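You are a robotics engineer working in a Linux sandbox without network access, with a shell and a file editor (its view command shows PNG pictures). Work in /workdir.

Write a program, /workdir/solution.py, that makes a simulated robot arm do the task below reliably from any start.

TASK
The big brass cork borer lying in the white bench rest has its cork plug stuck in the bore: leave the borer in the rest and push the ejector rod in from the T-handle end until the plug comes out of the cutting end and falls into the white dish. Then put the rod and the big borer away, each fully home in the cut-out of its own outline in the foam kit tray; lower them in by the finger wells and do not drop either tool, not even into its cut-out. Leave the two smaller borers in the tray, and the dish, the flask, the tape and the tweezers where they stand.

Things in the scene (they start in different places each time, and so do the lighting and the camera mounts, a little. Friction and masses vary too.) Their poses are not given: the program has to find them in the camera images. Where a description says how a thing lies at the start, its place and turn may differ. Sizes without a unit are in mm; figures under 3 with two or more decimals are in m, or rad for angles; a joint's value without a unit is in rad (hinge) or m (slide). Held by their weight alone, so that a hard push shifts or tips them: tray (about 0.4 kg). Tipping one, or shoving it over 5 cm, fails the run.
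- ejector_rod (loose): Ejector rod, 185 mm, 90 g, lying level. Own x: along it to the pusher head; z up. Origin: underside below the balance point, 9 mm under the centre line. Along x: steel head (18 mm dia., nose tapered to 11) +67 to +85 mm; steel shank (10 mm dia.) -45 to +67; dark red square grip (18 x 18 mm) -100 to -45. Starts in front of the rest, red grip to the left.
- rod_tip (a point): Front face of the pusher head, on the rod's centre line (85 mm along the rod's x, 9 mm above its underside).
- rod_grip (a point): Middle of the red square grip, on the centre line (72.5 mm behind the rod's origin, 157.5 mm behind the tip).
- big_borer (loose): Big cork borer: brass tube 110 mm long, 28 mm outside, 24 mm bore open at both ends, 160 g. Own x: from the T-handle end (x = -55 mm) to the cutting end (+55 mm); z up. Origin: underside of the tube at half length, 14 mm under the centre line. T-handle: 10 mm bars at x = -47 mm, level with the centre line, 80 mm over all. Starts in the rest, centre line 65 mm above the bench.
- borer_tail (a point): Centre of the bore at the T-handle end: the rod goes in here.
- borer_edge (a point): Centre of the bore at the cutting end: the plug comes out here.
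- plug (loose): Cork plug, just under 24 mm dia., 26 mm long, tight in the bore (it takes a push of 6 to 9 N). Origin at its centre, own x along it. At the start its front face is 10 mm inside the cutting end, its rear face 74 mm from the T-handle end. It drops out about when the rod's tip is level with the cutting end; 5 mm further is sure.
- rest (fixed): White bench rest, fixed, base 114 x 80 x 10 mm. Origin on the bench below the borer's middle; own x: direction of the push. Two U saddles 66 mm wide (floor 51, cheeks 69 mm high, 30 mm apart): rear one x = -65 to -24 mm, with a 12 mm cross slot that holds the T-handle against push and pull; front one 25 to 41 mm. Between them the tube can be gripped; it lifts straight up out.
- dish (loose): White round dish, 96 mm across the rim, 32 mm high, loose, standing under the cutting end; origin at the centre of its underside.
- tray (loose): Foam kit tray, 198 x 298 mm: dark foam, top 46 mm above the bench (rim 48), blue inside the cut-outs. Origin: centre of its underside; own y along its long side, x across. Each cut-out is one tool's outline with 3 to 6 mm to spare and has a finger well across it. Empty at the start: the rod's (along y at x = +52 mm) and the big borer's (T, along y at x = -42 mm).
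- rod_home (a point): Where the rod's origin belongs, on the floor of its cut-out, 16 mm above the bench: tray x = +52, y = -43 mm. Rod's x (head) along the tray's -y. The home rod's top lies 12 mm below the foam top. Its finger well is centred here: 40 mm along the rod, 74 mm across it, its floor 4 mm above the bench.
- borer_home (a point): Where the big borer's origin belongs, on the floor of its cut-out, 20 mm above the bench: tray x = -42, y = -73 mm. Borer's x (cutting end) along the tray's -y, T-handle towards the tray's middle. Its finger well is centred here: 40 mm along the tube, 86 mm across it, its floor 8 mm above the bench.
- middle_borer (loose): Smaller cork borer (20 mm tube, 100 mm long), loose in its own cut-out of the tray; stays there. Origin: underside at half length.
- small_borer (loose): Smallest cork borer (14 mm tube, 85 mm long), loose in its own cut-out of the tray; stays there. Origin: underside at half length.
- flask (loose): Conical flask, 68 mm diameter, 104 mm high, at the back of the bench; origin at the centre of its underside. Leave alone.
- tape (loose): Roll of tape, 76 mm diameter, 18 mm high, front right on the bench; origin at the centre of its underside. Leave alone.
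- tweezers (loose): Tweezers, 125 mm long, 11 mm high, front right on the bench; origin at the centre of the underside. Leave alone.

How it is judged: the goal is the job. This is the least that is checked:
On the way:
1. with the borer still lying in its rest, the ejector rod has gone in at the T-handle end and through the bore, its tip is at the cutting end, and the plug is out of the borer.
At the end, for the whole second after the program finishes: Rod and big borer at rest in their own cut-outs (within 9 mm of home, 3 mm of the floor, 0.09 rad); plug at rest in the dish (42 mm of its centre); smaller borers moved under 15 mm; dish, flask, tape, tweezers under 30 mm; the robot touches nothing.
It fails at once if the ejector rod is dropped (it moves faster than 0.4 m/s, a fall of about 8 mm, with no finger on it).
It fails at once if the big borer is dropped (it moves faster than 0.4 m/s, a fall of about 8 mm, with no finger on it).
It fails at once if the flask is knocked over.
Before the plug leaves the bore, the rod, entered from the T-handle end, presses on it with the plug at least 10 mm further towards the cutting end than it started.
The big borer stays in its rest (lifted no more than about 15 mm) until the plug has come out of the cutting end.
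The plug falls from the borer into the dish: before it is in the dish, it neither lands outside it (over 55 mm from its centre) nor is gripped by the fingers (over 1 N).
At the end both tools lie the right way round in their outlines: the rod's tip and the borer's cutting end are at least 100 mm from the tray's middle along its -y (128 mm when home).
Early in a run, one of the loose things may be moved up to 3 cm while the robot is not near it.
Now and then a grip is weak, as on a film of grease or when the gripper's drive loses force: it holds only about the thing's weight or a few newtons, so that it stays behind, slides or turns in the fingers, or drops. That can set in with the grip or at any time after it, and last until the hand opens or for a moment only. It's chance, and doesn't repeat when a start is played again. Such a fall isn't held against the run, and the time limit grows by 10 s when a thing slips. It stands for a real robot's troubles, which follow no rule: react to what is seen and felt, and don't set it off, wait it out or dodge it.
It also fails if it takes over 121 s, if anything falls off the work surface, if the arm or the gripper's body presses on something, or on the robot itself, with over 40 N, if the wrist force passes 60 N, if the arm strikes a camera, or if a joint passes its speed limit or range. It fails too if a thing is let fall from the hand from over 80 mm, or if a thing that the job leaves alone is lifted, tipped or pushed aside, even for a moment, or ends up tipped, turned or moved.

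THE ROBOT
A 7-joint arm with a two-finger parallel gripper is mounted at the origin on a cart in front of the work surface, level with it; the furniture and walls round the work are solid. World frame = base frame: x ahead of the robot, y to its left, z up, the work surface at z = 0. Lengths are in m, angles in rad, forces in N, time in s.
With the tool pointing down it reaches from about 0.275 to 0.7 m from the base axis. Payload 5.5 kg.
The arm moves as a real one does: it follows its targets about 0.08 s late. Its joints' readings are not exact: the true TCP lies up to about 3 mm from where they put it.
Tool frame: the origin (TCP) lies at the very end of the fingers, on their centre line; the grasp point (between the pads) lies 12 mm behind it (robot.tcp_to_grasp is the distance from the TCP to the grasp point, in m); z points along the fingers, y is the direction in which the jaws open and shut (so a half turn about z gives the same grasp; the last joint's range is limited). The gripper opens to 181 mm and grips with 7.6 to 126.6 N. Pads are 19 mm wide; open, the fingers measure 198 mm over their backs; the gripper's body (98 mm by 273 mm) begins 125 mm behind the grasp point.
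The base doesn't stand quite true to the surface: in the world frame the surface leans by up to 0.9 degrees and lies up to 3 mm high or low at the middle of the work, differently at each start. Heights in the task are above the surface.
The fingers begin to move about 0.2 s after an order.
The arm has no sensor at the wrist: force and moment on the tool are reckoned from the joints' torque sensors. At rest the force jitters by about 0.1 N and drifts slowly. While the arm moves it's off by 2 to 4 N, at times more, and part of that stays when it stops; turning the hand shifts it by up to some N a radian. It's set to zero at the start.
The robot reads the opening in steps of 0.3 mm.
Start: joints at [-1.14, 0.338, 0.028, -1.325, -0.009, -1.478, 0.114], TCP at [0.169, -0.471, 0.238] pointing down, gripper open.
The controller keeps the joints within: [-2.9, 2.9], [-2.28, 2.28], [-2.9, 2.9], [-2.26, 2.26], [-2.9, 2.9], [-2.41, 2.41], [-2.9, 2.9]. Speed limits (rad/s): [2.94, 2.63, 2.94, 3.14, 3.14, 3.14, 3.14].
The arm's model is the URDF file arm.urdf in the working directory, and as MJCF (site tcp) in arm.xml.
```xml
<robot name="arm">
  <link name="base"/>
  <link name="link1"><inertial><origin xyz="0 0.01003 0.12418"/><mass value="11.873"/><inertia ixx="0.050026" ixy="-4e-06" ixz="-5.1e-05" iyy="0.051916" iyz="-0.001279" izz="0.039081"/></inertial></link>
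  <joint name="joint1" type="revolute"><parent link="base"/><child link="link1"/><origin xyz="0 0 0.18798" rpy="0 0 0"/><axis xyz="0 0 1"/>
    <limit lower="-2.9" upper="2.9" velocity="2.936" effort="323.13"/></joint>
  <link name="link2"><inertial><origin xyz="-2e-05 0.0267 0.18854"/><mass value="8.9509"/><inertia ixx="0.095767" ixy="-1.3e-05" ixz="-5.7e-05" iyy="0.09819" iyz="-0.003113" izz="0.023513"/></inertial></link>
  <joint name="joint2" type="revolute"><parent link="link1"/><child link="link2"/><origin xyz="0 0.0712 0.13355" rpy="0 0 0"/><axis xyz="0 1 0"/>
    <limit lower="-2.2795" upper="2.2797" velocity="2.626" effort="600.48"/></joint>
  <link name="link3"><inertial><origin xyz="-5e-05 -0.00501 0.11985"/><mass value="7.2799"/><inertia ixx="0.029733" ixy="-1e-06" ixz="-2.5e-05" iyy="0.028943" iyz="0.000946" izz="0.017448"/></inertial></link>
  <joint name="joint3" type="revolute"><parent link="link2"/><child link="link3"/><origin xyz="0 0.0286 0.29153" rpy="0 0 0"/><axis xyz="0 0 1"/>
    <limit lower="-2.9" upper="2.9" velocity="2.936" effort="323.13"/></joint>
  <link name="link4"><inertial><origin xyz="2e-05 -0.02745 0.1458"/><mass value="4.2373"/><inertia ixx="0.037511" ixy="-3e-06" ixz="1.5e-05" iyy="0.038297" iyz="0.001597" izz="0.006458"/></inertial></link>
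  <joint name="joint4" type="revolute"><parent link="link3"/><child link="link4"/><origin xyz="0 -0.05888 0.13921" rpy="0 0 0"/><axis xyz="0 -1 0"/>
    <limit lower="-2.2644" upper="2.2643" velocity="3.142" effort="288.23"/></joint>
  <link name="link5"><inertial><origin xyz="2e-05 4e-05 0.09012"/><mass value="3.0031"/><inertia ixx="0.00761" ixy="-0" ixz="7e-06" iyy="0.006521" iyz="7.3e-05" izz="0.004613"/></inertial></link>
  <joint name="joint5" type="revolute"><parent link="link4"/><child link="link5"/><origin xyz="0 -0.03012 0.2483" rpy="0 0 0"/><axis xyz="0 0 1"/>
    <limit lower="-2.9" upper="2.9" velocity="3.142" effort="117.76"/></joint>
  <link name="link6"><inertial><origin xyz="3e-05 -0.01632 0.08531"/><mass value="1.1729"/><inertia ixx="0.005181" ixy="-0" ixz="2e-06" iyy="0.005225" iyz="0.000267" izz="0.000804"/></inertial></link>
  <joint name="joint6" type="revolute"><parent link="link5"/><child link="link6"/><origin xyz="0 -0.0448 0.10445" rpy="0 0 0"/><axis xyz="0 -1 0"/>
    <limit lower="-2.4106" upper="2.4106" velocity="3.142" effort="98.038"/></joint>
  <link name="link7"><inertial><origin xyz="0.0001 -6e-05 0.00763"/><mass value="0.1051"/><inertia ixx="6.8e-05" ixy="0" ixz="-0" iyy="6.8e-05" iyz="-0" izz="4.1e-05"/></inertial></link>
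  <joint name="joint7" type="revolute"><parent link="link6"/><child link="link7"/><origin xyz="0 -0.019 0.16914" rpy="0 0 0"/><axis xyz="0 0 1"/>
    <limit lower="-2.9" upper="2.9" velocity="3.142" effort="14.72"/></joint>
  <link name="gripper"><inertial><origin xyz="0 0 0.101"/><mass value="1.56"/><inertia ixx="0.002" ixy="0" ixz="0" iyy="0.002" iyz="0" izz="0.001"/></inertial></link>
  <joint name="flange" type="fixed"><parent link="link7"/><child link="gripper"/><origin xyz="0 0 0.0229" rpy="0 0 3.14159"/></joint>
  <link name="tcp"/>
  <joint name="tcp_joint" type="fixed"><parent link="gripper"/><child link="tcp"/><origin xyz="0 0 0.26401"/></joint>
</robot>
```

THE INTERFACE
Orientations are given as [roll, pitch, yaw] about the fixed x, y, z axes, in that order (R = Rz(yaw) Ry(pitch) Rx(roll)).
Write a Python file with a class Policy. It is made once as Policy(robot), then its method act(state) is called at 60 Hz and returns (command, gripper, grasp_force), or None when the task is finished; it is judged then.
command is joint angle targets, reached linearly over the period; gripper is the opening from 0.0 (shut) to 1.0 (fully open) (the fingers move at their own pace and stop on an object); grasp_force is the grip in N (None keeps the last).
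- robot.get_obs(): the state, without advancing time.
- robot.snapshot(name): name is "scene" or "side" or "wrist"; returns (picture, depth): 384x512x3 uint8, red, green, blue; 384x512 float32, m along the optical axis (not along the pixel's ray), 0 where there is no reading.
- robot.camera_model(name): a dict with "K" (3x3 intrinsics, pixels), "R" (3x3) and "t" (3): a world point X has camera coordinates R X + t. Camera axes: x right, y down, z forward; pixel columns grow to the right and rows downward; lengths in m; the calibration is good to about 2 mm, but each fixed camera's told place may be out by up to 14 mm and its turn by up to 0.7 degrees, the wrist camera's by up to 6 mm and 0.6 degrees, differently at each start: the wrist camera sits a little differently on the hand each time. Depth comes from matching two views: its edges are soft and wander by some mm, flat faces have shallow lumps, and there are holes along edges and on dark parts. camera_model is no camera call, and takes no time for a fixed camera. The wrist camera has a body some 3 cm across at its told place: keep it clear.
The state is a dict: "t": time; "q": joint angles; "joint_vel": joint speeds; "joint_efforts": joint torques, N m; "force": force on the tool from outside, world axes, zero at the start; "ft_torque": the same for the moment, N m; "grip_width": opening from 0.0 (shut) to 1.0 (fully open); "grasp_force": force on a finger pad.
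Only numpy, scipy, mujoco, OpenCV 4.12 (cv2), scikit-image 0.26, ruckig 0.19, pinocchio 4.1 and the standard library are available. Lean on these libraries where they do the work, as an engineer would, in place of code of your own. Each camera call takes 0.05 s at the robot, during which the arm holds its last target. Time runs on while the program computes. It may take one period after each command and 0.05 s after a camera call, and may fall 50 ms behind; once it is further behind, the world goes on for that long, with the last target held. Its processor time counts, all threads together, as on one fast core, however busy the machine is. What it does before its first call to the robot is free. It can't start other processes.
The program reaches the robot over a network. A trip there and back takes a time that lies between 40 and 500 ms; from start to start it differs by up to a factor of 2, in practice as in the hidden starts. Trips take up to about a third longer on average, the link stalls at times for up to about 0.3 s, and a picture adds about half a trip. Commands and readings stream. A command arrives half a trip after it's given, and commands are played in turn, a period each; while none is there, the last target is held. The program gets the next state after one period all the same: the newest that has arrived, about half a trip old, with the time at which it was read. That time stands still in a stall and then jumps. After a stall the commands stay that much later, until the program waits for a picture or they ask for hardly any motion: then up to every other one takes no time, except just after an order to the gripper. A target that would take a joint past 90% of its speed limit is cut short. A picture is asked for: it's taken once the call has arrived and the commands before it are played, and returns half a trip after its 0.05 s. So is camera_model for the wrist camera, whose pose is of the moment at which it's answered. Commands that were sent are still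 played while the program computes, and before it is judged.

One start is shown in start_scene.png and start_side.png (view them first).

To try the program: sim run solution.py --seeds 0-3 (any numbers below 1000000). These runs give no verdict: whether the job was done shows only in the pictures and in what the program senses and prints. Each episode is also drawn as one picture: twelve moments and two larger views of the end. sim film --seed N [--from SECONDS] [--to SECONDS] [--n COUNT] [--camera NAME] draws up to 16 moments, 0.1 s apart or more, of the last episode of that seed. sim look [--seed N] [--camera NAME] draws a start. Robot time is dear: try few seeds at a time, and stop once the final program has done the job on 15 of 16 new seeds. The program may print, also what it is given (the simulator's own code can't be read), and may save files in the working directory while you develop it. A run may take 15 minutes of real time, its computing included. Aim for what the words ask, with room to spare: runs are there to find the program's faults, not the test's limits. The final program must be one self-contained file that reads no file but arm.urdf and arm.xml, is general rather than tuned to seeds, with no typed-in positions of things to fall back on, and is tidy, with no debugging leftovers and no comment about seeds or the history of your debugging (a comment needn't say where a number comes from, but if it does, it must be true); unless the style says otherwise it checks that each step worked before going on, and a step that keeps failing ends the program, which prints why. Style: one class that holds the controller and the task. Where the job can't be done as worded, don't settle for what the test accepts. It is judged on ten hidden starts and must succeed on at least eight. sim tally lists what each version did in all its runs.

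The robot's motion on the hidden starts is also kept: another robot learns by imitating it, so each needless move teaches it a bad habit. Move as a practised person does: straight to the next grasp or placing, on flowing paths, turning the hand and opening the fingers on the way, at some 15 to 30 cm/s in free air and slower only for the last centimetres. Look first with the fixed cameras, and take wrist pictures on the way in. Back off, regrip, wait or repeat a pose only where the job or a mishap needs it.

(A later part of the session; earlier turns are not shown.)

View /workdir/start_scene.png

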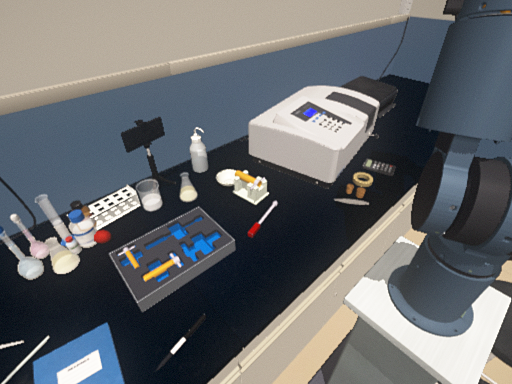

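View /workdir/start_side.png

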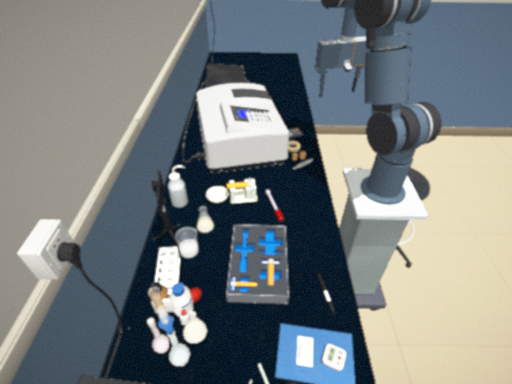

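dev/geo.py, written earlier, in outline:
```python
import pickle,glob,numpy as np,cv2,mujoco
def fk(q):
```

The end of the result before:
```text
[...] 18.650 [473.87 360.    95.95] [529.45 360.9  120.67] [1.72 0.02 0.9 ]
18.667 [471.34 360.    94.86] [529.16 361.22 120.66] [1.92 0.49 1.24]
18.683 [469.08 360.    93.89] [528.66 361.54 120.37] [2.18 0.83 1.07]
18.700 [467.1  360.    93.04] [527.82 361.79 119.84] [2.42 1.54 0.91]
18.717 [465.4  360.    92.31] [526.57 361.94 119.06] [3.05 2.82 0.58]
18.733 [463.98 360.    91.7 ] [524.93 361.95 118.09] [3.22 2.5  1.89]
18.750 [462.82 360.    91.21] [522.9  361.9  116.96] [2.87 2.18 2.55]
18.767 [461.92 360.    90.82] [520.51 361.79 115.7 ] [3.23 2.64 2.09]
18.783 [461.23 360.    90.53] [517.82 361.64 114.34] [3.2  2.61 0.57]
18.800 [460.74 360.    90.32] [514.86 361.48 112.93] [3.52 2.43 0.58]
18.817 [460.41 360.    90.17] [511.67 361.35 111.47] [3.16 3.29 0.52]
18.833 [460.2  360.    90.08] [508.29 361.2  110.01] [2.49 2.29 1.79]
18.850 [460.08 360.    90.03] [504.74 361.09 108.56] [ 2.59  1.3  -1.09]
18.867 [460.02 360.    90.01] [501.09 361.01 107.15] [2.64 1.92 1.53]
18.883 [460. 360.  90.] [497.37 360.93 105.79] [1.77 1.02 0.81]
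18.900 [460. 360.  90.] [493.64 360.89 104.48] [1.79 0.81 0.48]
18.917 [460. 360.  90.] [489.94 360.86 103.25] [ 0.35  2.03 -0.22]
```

```bash
cd /workdir; cat > /tmp/v3.py <<'E'
import sys;sys.path.insert(0,'dev')
from geo import *
fs=sorted(glob.glob('dev/s_*.pkl'))
ims=[]
for f,i in((fs[0],10),(fs[1],10),(fs[2],10),(fs[2],11)):
    V,L=pickle.load(open(f,'rb'))
    ims.append(cv2.resize(V[i]['pic'][0][:300,:400,::-1],None,fx=2.2,fy=2.2,interpolation=cv2.INTER_CUBIC))
cv2.imwrite('/tmp/a.png',np.vstack([np.hstack(ims[:2]),np.hstack(ims[2:])]))
ims=[]
for f,i in((fs[1],3),(fs[1],6),(fs[2],3),(fs[2],6)):
    V,L=pickle.load(open(f,'rb'))
    a=(255*(V[i]['pic'][0]/255.)**.7).astype(np.uint8)
    ims.append(cv2.resize(a[:330,:420,::-1],None,fx=2.2,fy=2.2,interpolation=cv2.INTER_CUBIC))
cv2.imwrite('/tmp/b.png',np.vstack([np.hstack(ims[:2]),np.hstack(ims[2:])]))
E
python /tmp/v3.py
```

View /tmp/a.png

View /tmp/b.png

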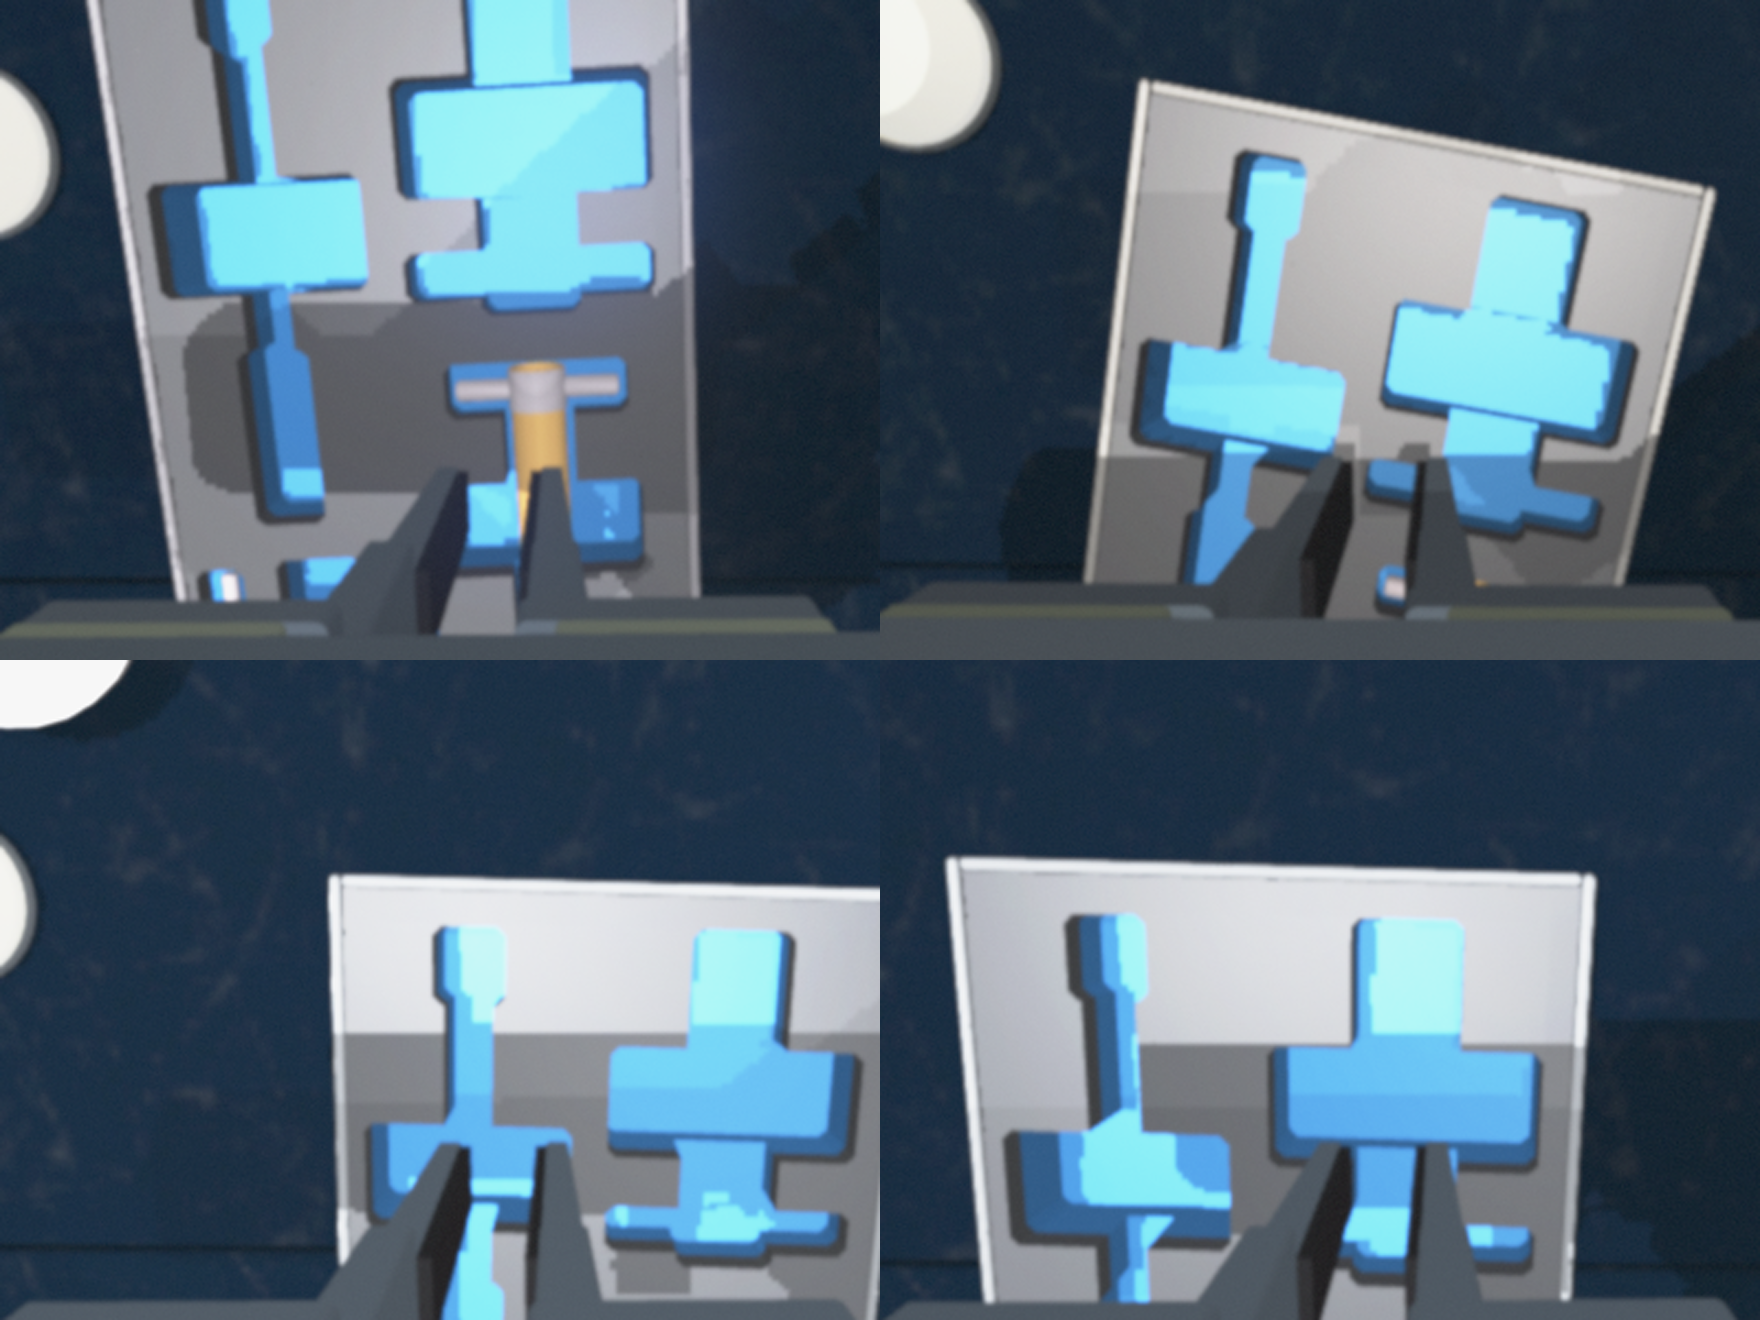

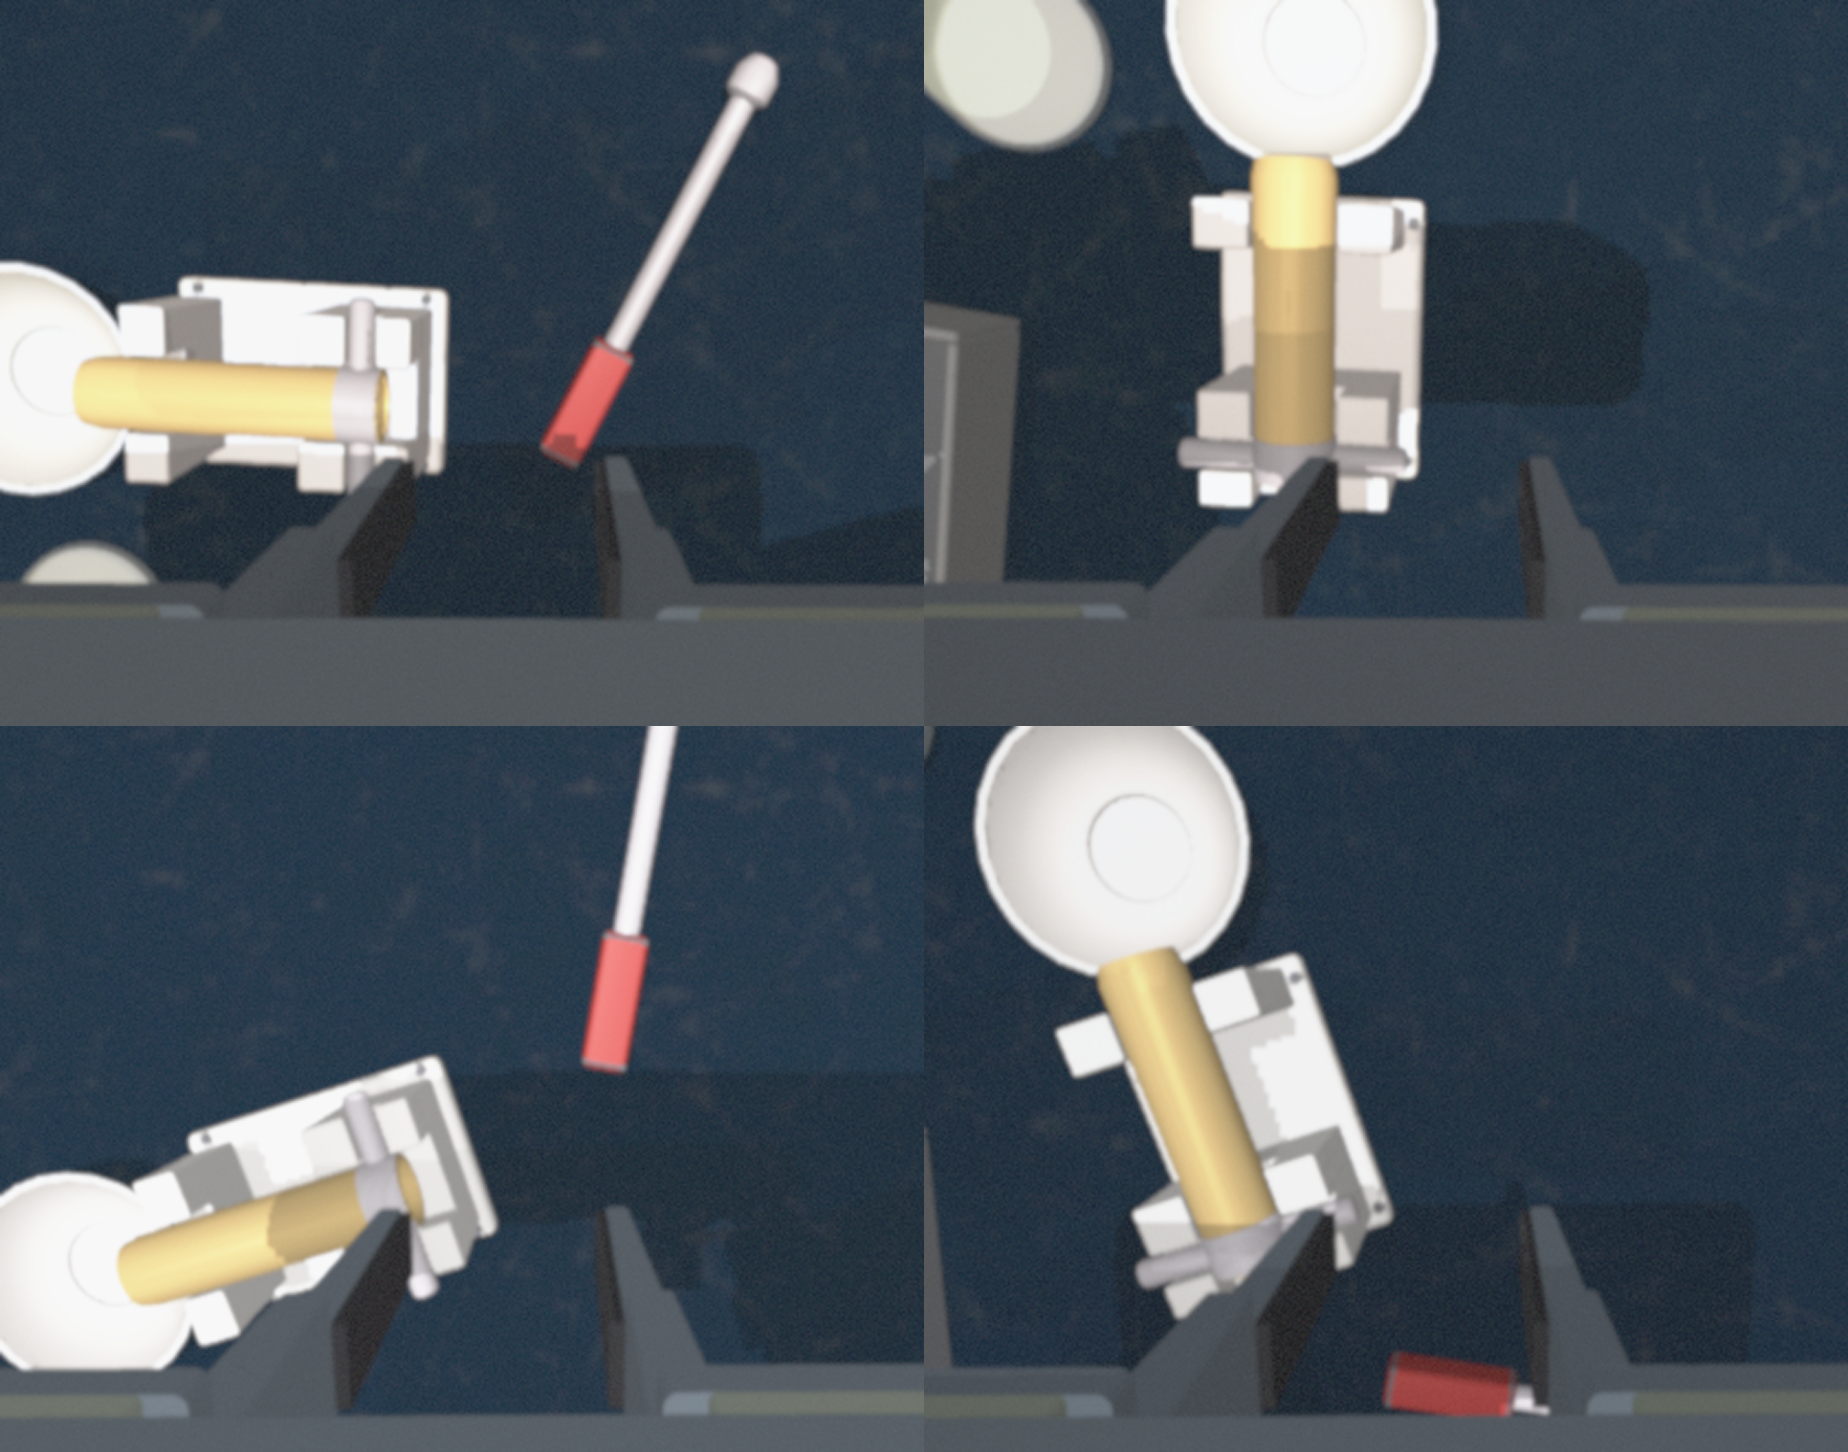

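```bash
cd /workdir; cat > /tmp/v4.py <<'E'
import sys;sys.path.insert(0,'dev')
from geo import *
fs=sorted(glob.glob('dev/s_*.pkl'))
def plane(P,n,d,tols):
    for t in tols:
        k=abs(P@n-d)<t;c=P[k].mean(0);n2=np.linalg.svd(P[k]-c,full_matrices=False)[2][2];n=n2*np.sign(n2@n);d=c@n
    return n,d,np.std(P[k]@n-d)
ims=[]
for f in fs:
  V,L=pickle.load(open(f,'rb'))
  p,R=fk(V[2]['obs']['q']);c=V[2]['cam'];C0=R.T@(-c['R'].T@c['t']-p);R0=R.T@c['R'].T
  for i,v in enumerate(V[2:]):
    p,R=fk(v['obs']['q']);Rw=R@R0;c=dict(K=v['cam']['K'],R=Rw.T,t=-Rw.T@(p+R@C0))
    im,dep=v['pic'];P=cloud(dep,c);Q=P[::3,::3][dep[::3,::3]>0]
    n,dd,s=plane(Q,np.array([0,0,1.]),0,(.015,.005,.002,.002))
    T=(P[::2,::2][dep[::2,::2]>0]-p)@R
    T=T[(T[:,2]<-.14)&(T[:,0]>.02)]
    nb,db,sb=plane(T,np.array([1.,0,0]),np.median(T[:,0]),(.003,.001,.001))
    print(i,'bench',n[:2]*1e3,'z@.55,.15 %.1f'%((dd-n[0]*.55-n[1]*.15)*1e3),'sd %.2f'%(s*1e3),'body',nb[1:]*1e3,'%.2f %.2f'%((db+.17*nb[2]-.02*nb[1])*1e3,sb*1e3),end=' ')
    if i>=8:
        n2,d2,s=plane(Q,n,dd+.046,(.004,.002,.001));cc=Q[abs(Q@n2-d2)<.001].mean(0);print('foam',n2[:2]*1e3,(cc@n-dd)*1e3,end='')
        if f!=fs[1] and i==8 or f==fs[2]:
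            y,x=np.mgrid[.20:.54:.00025,.36:.66:.00025];z=(d2-n2[0]*x-n2[1]*y)/n2[2]
            X=np.stack([x,y,z],-1)@c['R'].T+c['t'];uv=(X/X[...,2:])@c['K'].T
            ims.append(cv2.remap(im[...,::-1].copy(),uv[...,0].astype('f4'),uv[...,1].astype('f4'),cv2.INTER_CUBIC))
    print()
np.save('/tmp/ims.npy',np.array(ims))
a=ims[1].copy();a[::40,::4]=(0,0,255);a[::4,::40]=(0,0,255)
cv2.imwrite('/tmp/a.png',a)
V,L=pickle.load(open(fs[1],'rb'));v=V[6];p,R=fk(v['obs']['q'])
T=(cloud(v['pic'][1],v['cam'])-fk(v['obs2']['q'])[0])@fk(v['obs2']['q'])[1]
T=T[(v['pic'][1]>0)&(T[...,2]<.01)]
o=np.zeros((900,1500,3),np.uint8)
for X in T:
    col=cv2.applyColorMap(np.uint8([[np.clip((X[0]+.01)/.05*255,0,255)]]),cv2.COLORMAP_TURBO)[0,0].tolist()
    cv2.circle(o,(int(500+X[1]*4000),int(820+X[2]*4000)),1,col,-1);cv2.circle(o,(int(1200+X[0]*4000),int(820+X[2]*4000)),1,col,-1)
o[20::40,::4]=128;o[::4,20:1000:40]=128;o[::4,1000::40]=128
cv2.imwrite('/tmp/b.png',o)
E
python /tmp/v4.py
```

View /tmp/a.png

View /tmp/b.png

```text
0 bench [ 5.1942 -2.9245] z@.55,.15 0.3 sd 0.85 body [-5.1235  4.1554] 34.64 0.35 
1 bench [13.4133 -1.4116] z@.55,.15 -4.5 sd 0.78 body [-4.9823  4.2688] 34.64 0.35 
2 bench [10.9193 -2.0685] z@.55,.15 -4.7 sd 0.76 body [-5.2099  4.9827] 34.63 0.35 
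3 bench [14.6159 -2.3942] z@.55,.15 -4.2 sd 0.78 body [-4.8646  3.3841] 34.63 0.35 
4 bench [11.1284 -2.979 ] z@.55,.15 -4.0 sd 0.78 body [-5.0435  5.3708] 34.62 0.36 
5 bench [16.9542 -0.4491] z@.55,.15 -4.0 sd 0.79 body [-5.279   5.5385] 34.63 0.35 
6 bench [ 9.9154 -3.7126] z@.55,.15 -4.3 sd 0.80 body [-4.8439  5.0584] 34.63 0.35 
7 bench [18.267   9.5212] z@.55,.15 -8.8 sd 0.79 body [-4.7893  5.3654] 34.62 0.36 
8 bench [ 8.8517 -2.8456] z@.55,.15 -5.0 sd 0.87 body [-5.3916  6.0014] 34.62 0.35 foam [16.9453 -2.6129] 44.41779142389118
9 bench [ 4.9484 -1.063 ] z@.55,.15 -5.0 sd 0.85 body [-5.1145  4.0591] 34.63 0.36 foam [13.8611 -2.3224] 44.60975433218116
0 bench [ -2.1594 -14.8498] z@.55,.15 -3.5 sd 0.86 body [5.7868 0.1973] 37.32 0.35 
1 bench [  5.9262 -14.2074] z@.55,.15 -5.4 sd 0.79 body [5.4655 0.807 ] 37.33 0.35 
2 bench [  4.6633 -14.2754] z@.55,.15 -5.9 sd 0.76 body [5.9228 0.708 ] 37.32 0.35 
3 bench [  5.2571 -13.9055] z@.55,.15 -5.6 sd 0.78 body [5.7545 0.3212] 37.33 0.35 
4 bench [ -1.3021 -16.2078] z@.55,.15 -5.7 sd 0.77 body [5.5937 0.1515] 37.33 0.35 
5 bench [  4.2953 -16.8469] z@.55,.15 -5.3 sd 0.79 body [5.2731 0.8786] 37.33 0.35 
6 bench [ -0.1934 -17.5397] z@.55,.15 -6.1 sd 0.79 body [5.6451 0.9852] 37.31 0.35 
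7 bench [ 6.2653 -5.8254] z@.55,.15 -9.5 sd 0.80 body [ 5.6609 -0.2235] 37.32 0.35 
8 bench [ 10.3367 -14.4414] z@.55,.15 -6.9 sd 0.76 body [ 5.5814 -0.1374] 37.32 0.35 foam [ 10.6416 -15.0816] 46.080956608470856
9 bench [  3.0752 -14.1983] z@.55,.15 -7.0 sd 0.80 body [5.5333 0.4036] 37.32 0.35 foam [  7.5857 -12.1423] 45.36540585102012
0 bench [ 5.4872 -9.3505] z@.55,.15 10.8 sd 0.86 body [-1.2574  4.9924] 32.83 0.37 
1 bench [12.5089 -7.9929] z@.55,.15 5.0 sd 0.77 body [-1.5989  6.4389] 32.85 0.37 
2 bench [11.5559 -7.6235] z@.55,.15 4.4 sd 0.75 body [-1.4129  5.9935] 32.84 0.38 
3 bench [15.321  -8.5163] z@.55,.15 4.9 sd 0.78 body [-1.3655  8.3322] 32.82 0.37 
4 bench [13.0966 -9.1846] z@.55,.15 5.1 sd 0.76 body [-1.6503  9.0348] 32.83 0.37 
5 bench [19.5799 -6.4903] z@.55,.15 5.2 sd 0.79 body [-1.5302  6.0065] 32.83 0.37 
6 bench [ 12.4038 -12.3704] z@.55,.15 4.2 sd 0.79 body [-1.8623  7.0009] 32.83 0.37 
7 bench [20.2024  2.7481] z@.55,.15 -0.9 sd 0.78 body [-1.5098  8.4606] 32.83 0.36 
8 bench [15.0828 -8.4393] z@.55,.15 2.7 sd 0.76 body [-1.9519  6.4509] 32.84 0.37 foam [15.0737 -8.7053] 46.03695514346975
9 bench [12.1485 -6.3214] z@.55,.15 2.6 sd 0.73 body [-1.4157  5.36  ] 32.84 0.37 foam [12.2156 -5.0804] 46.07074659233268
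```

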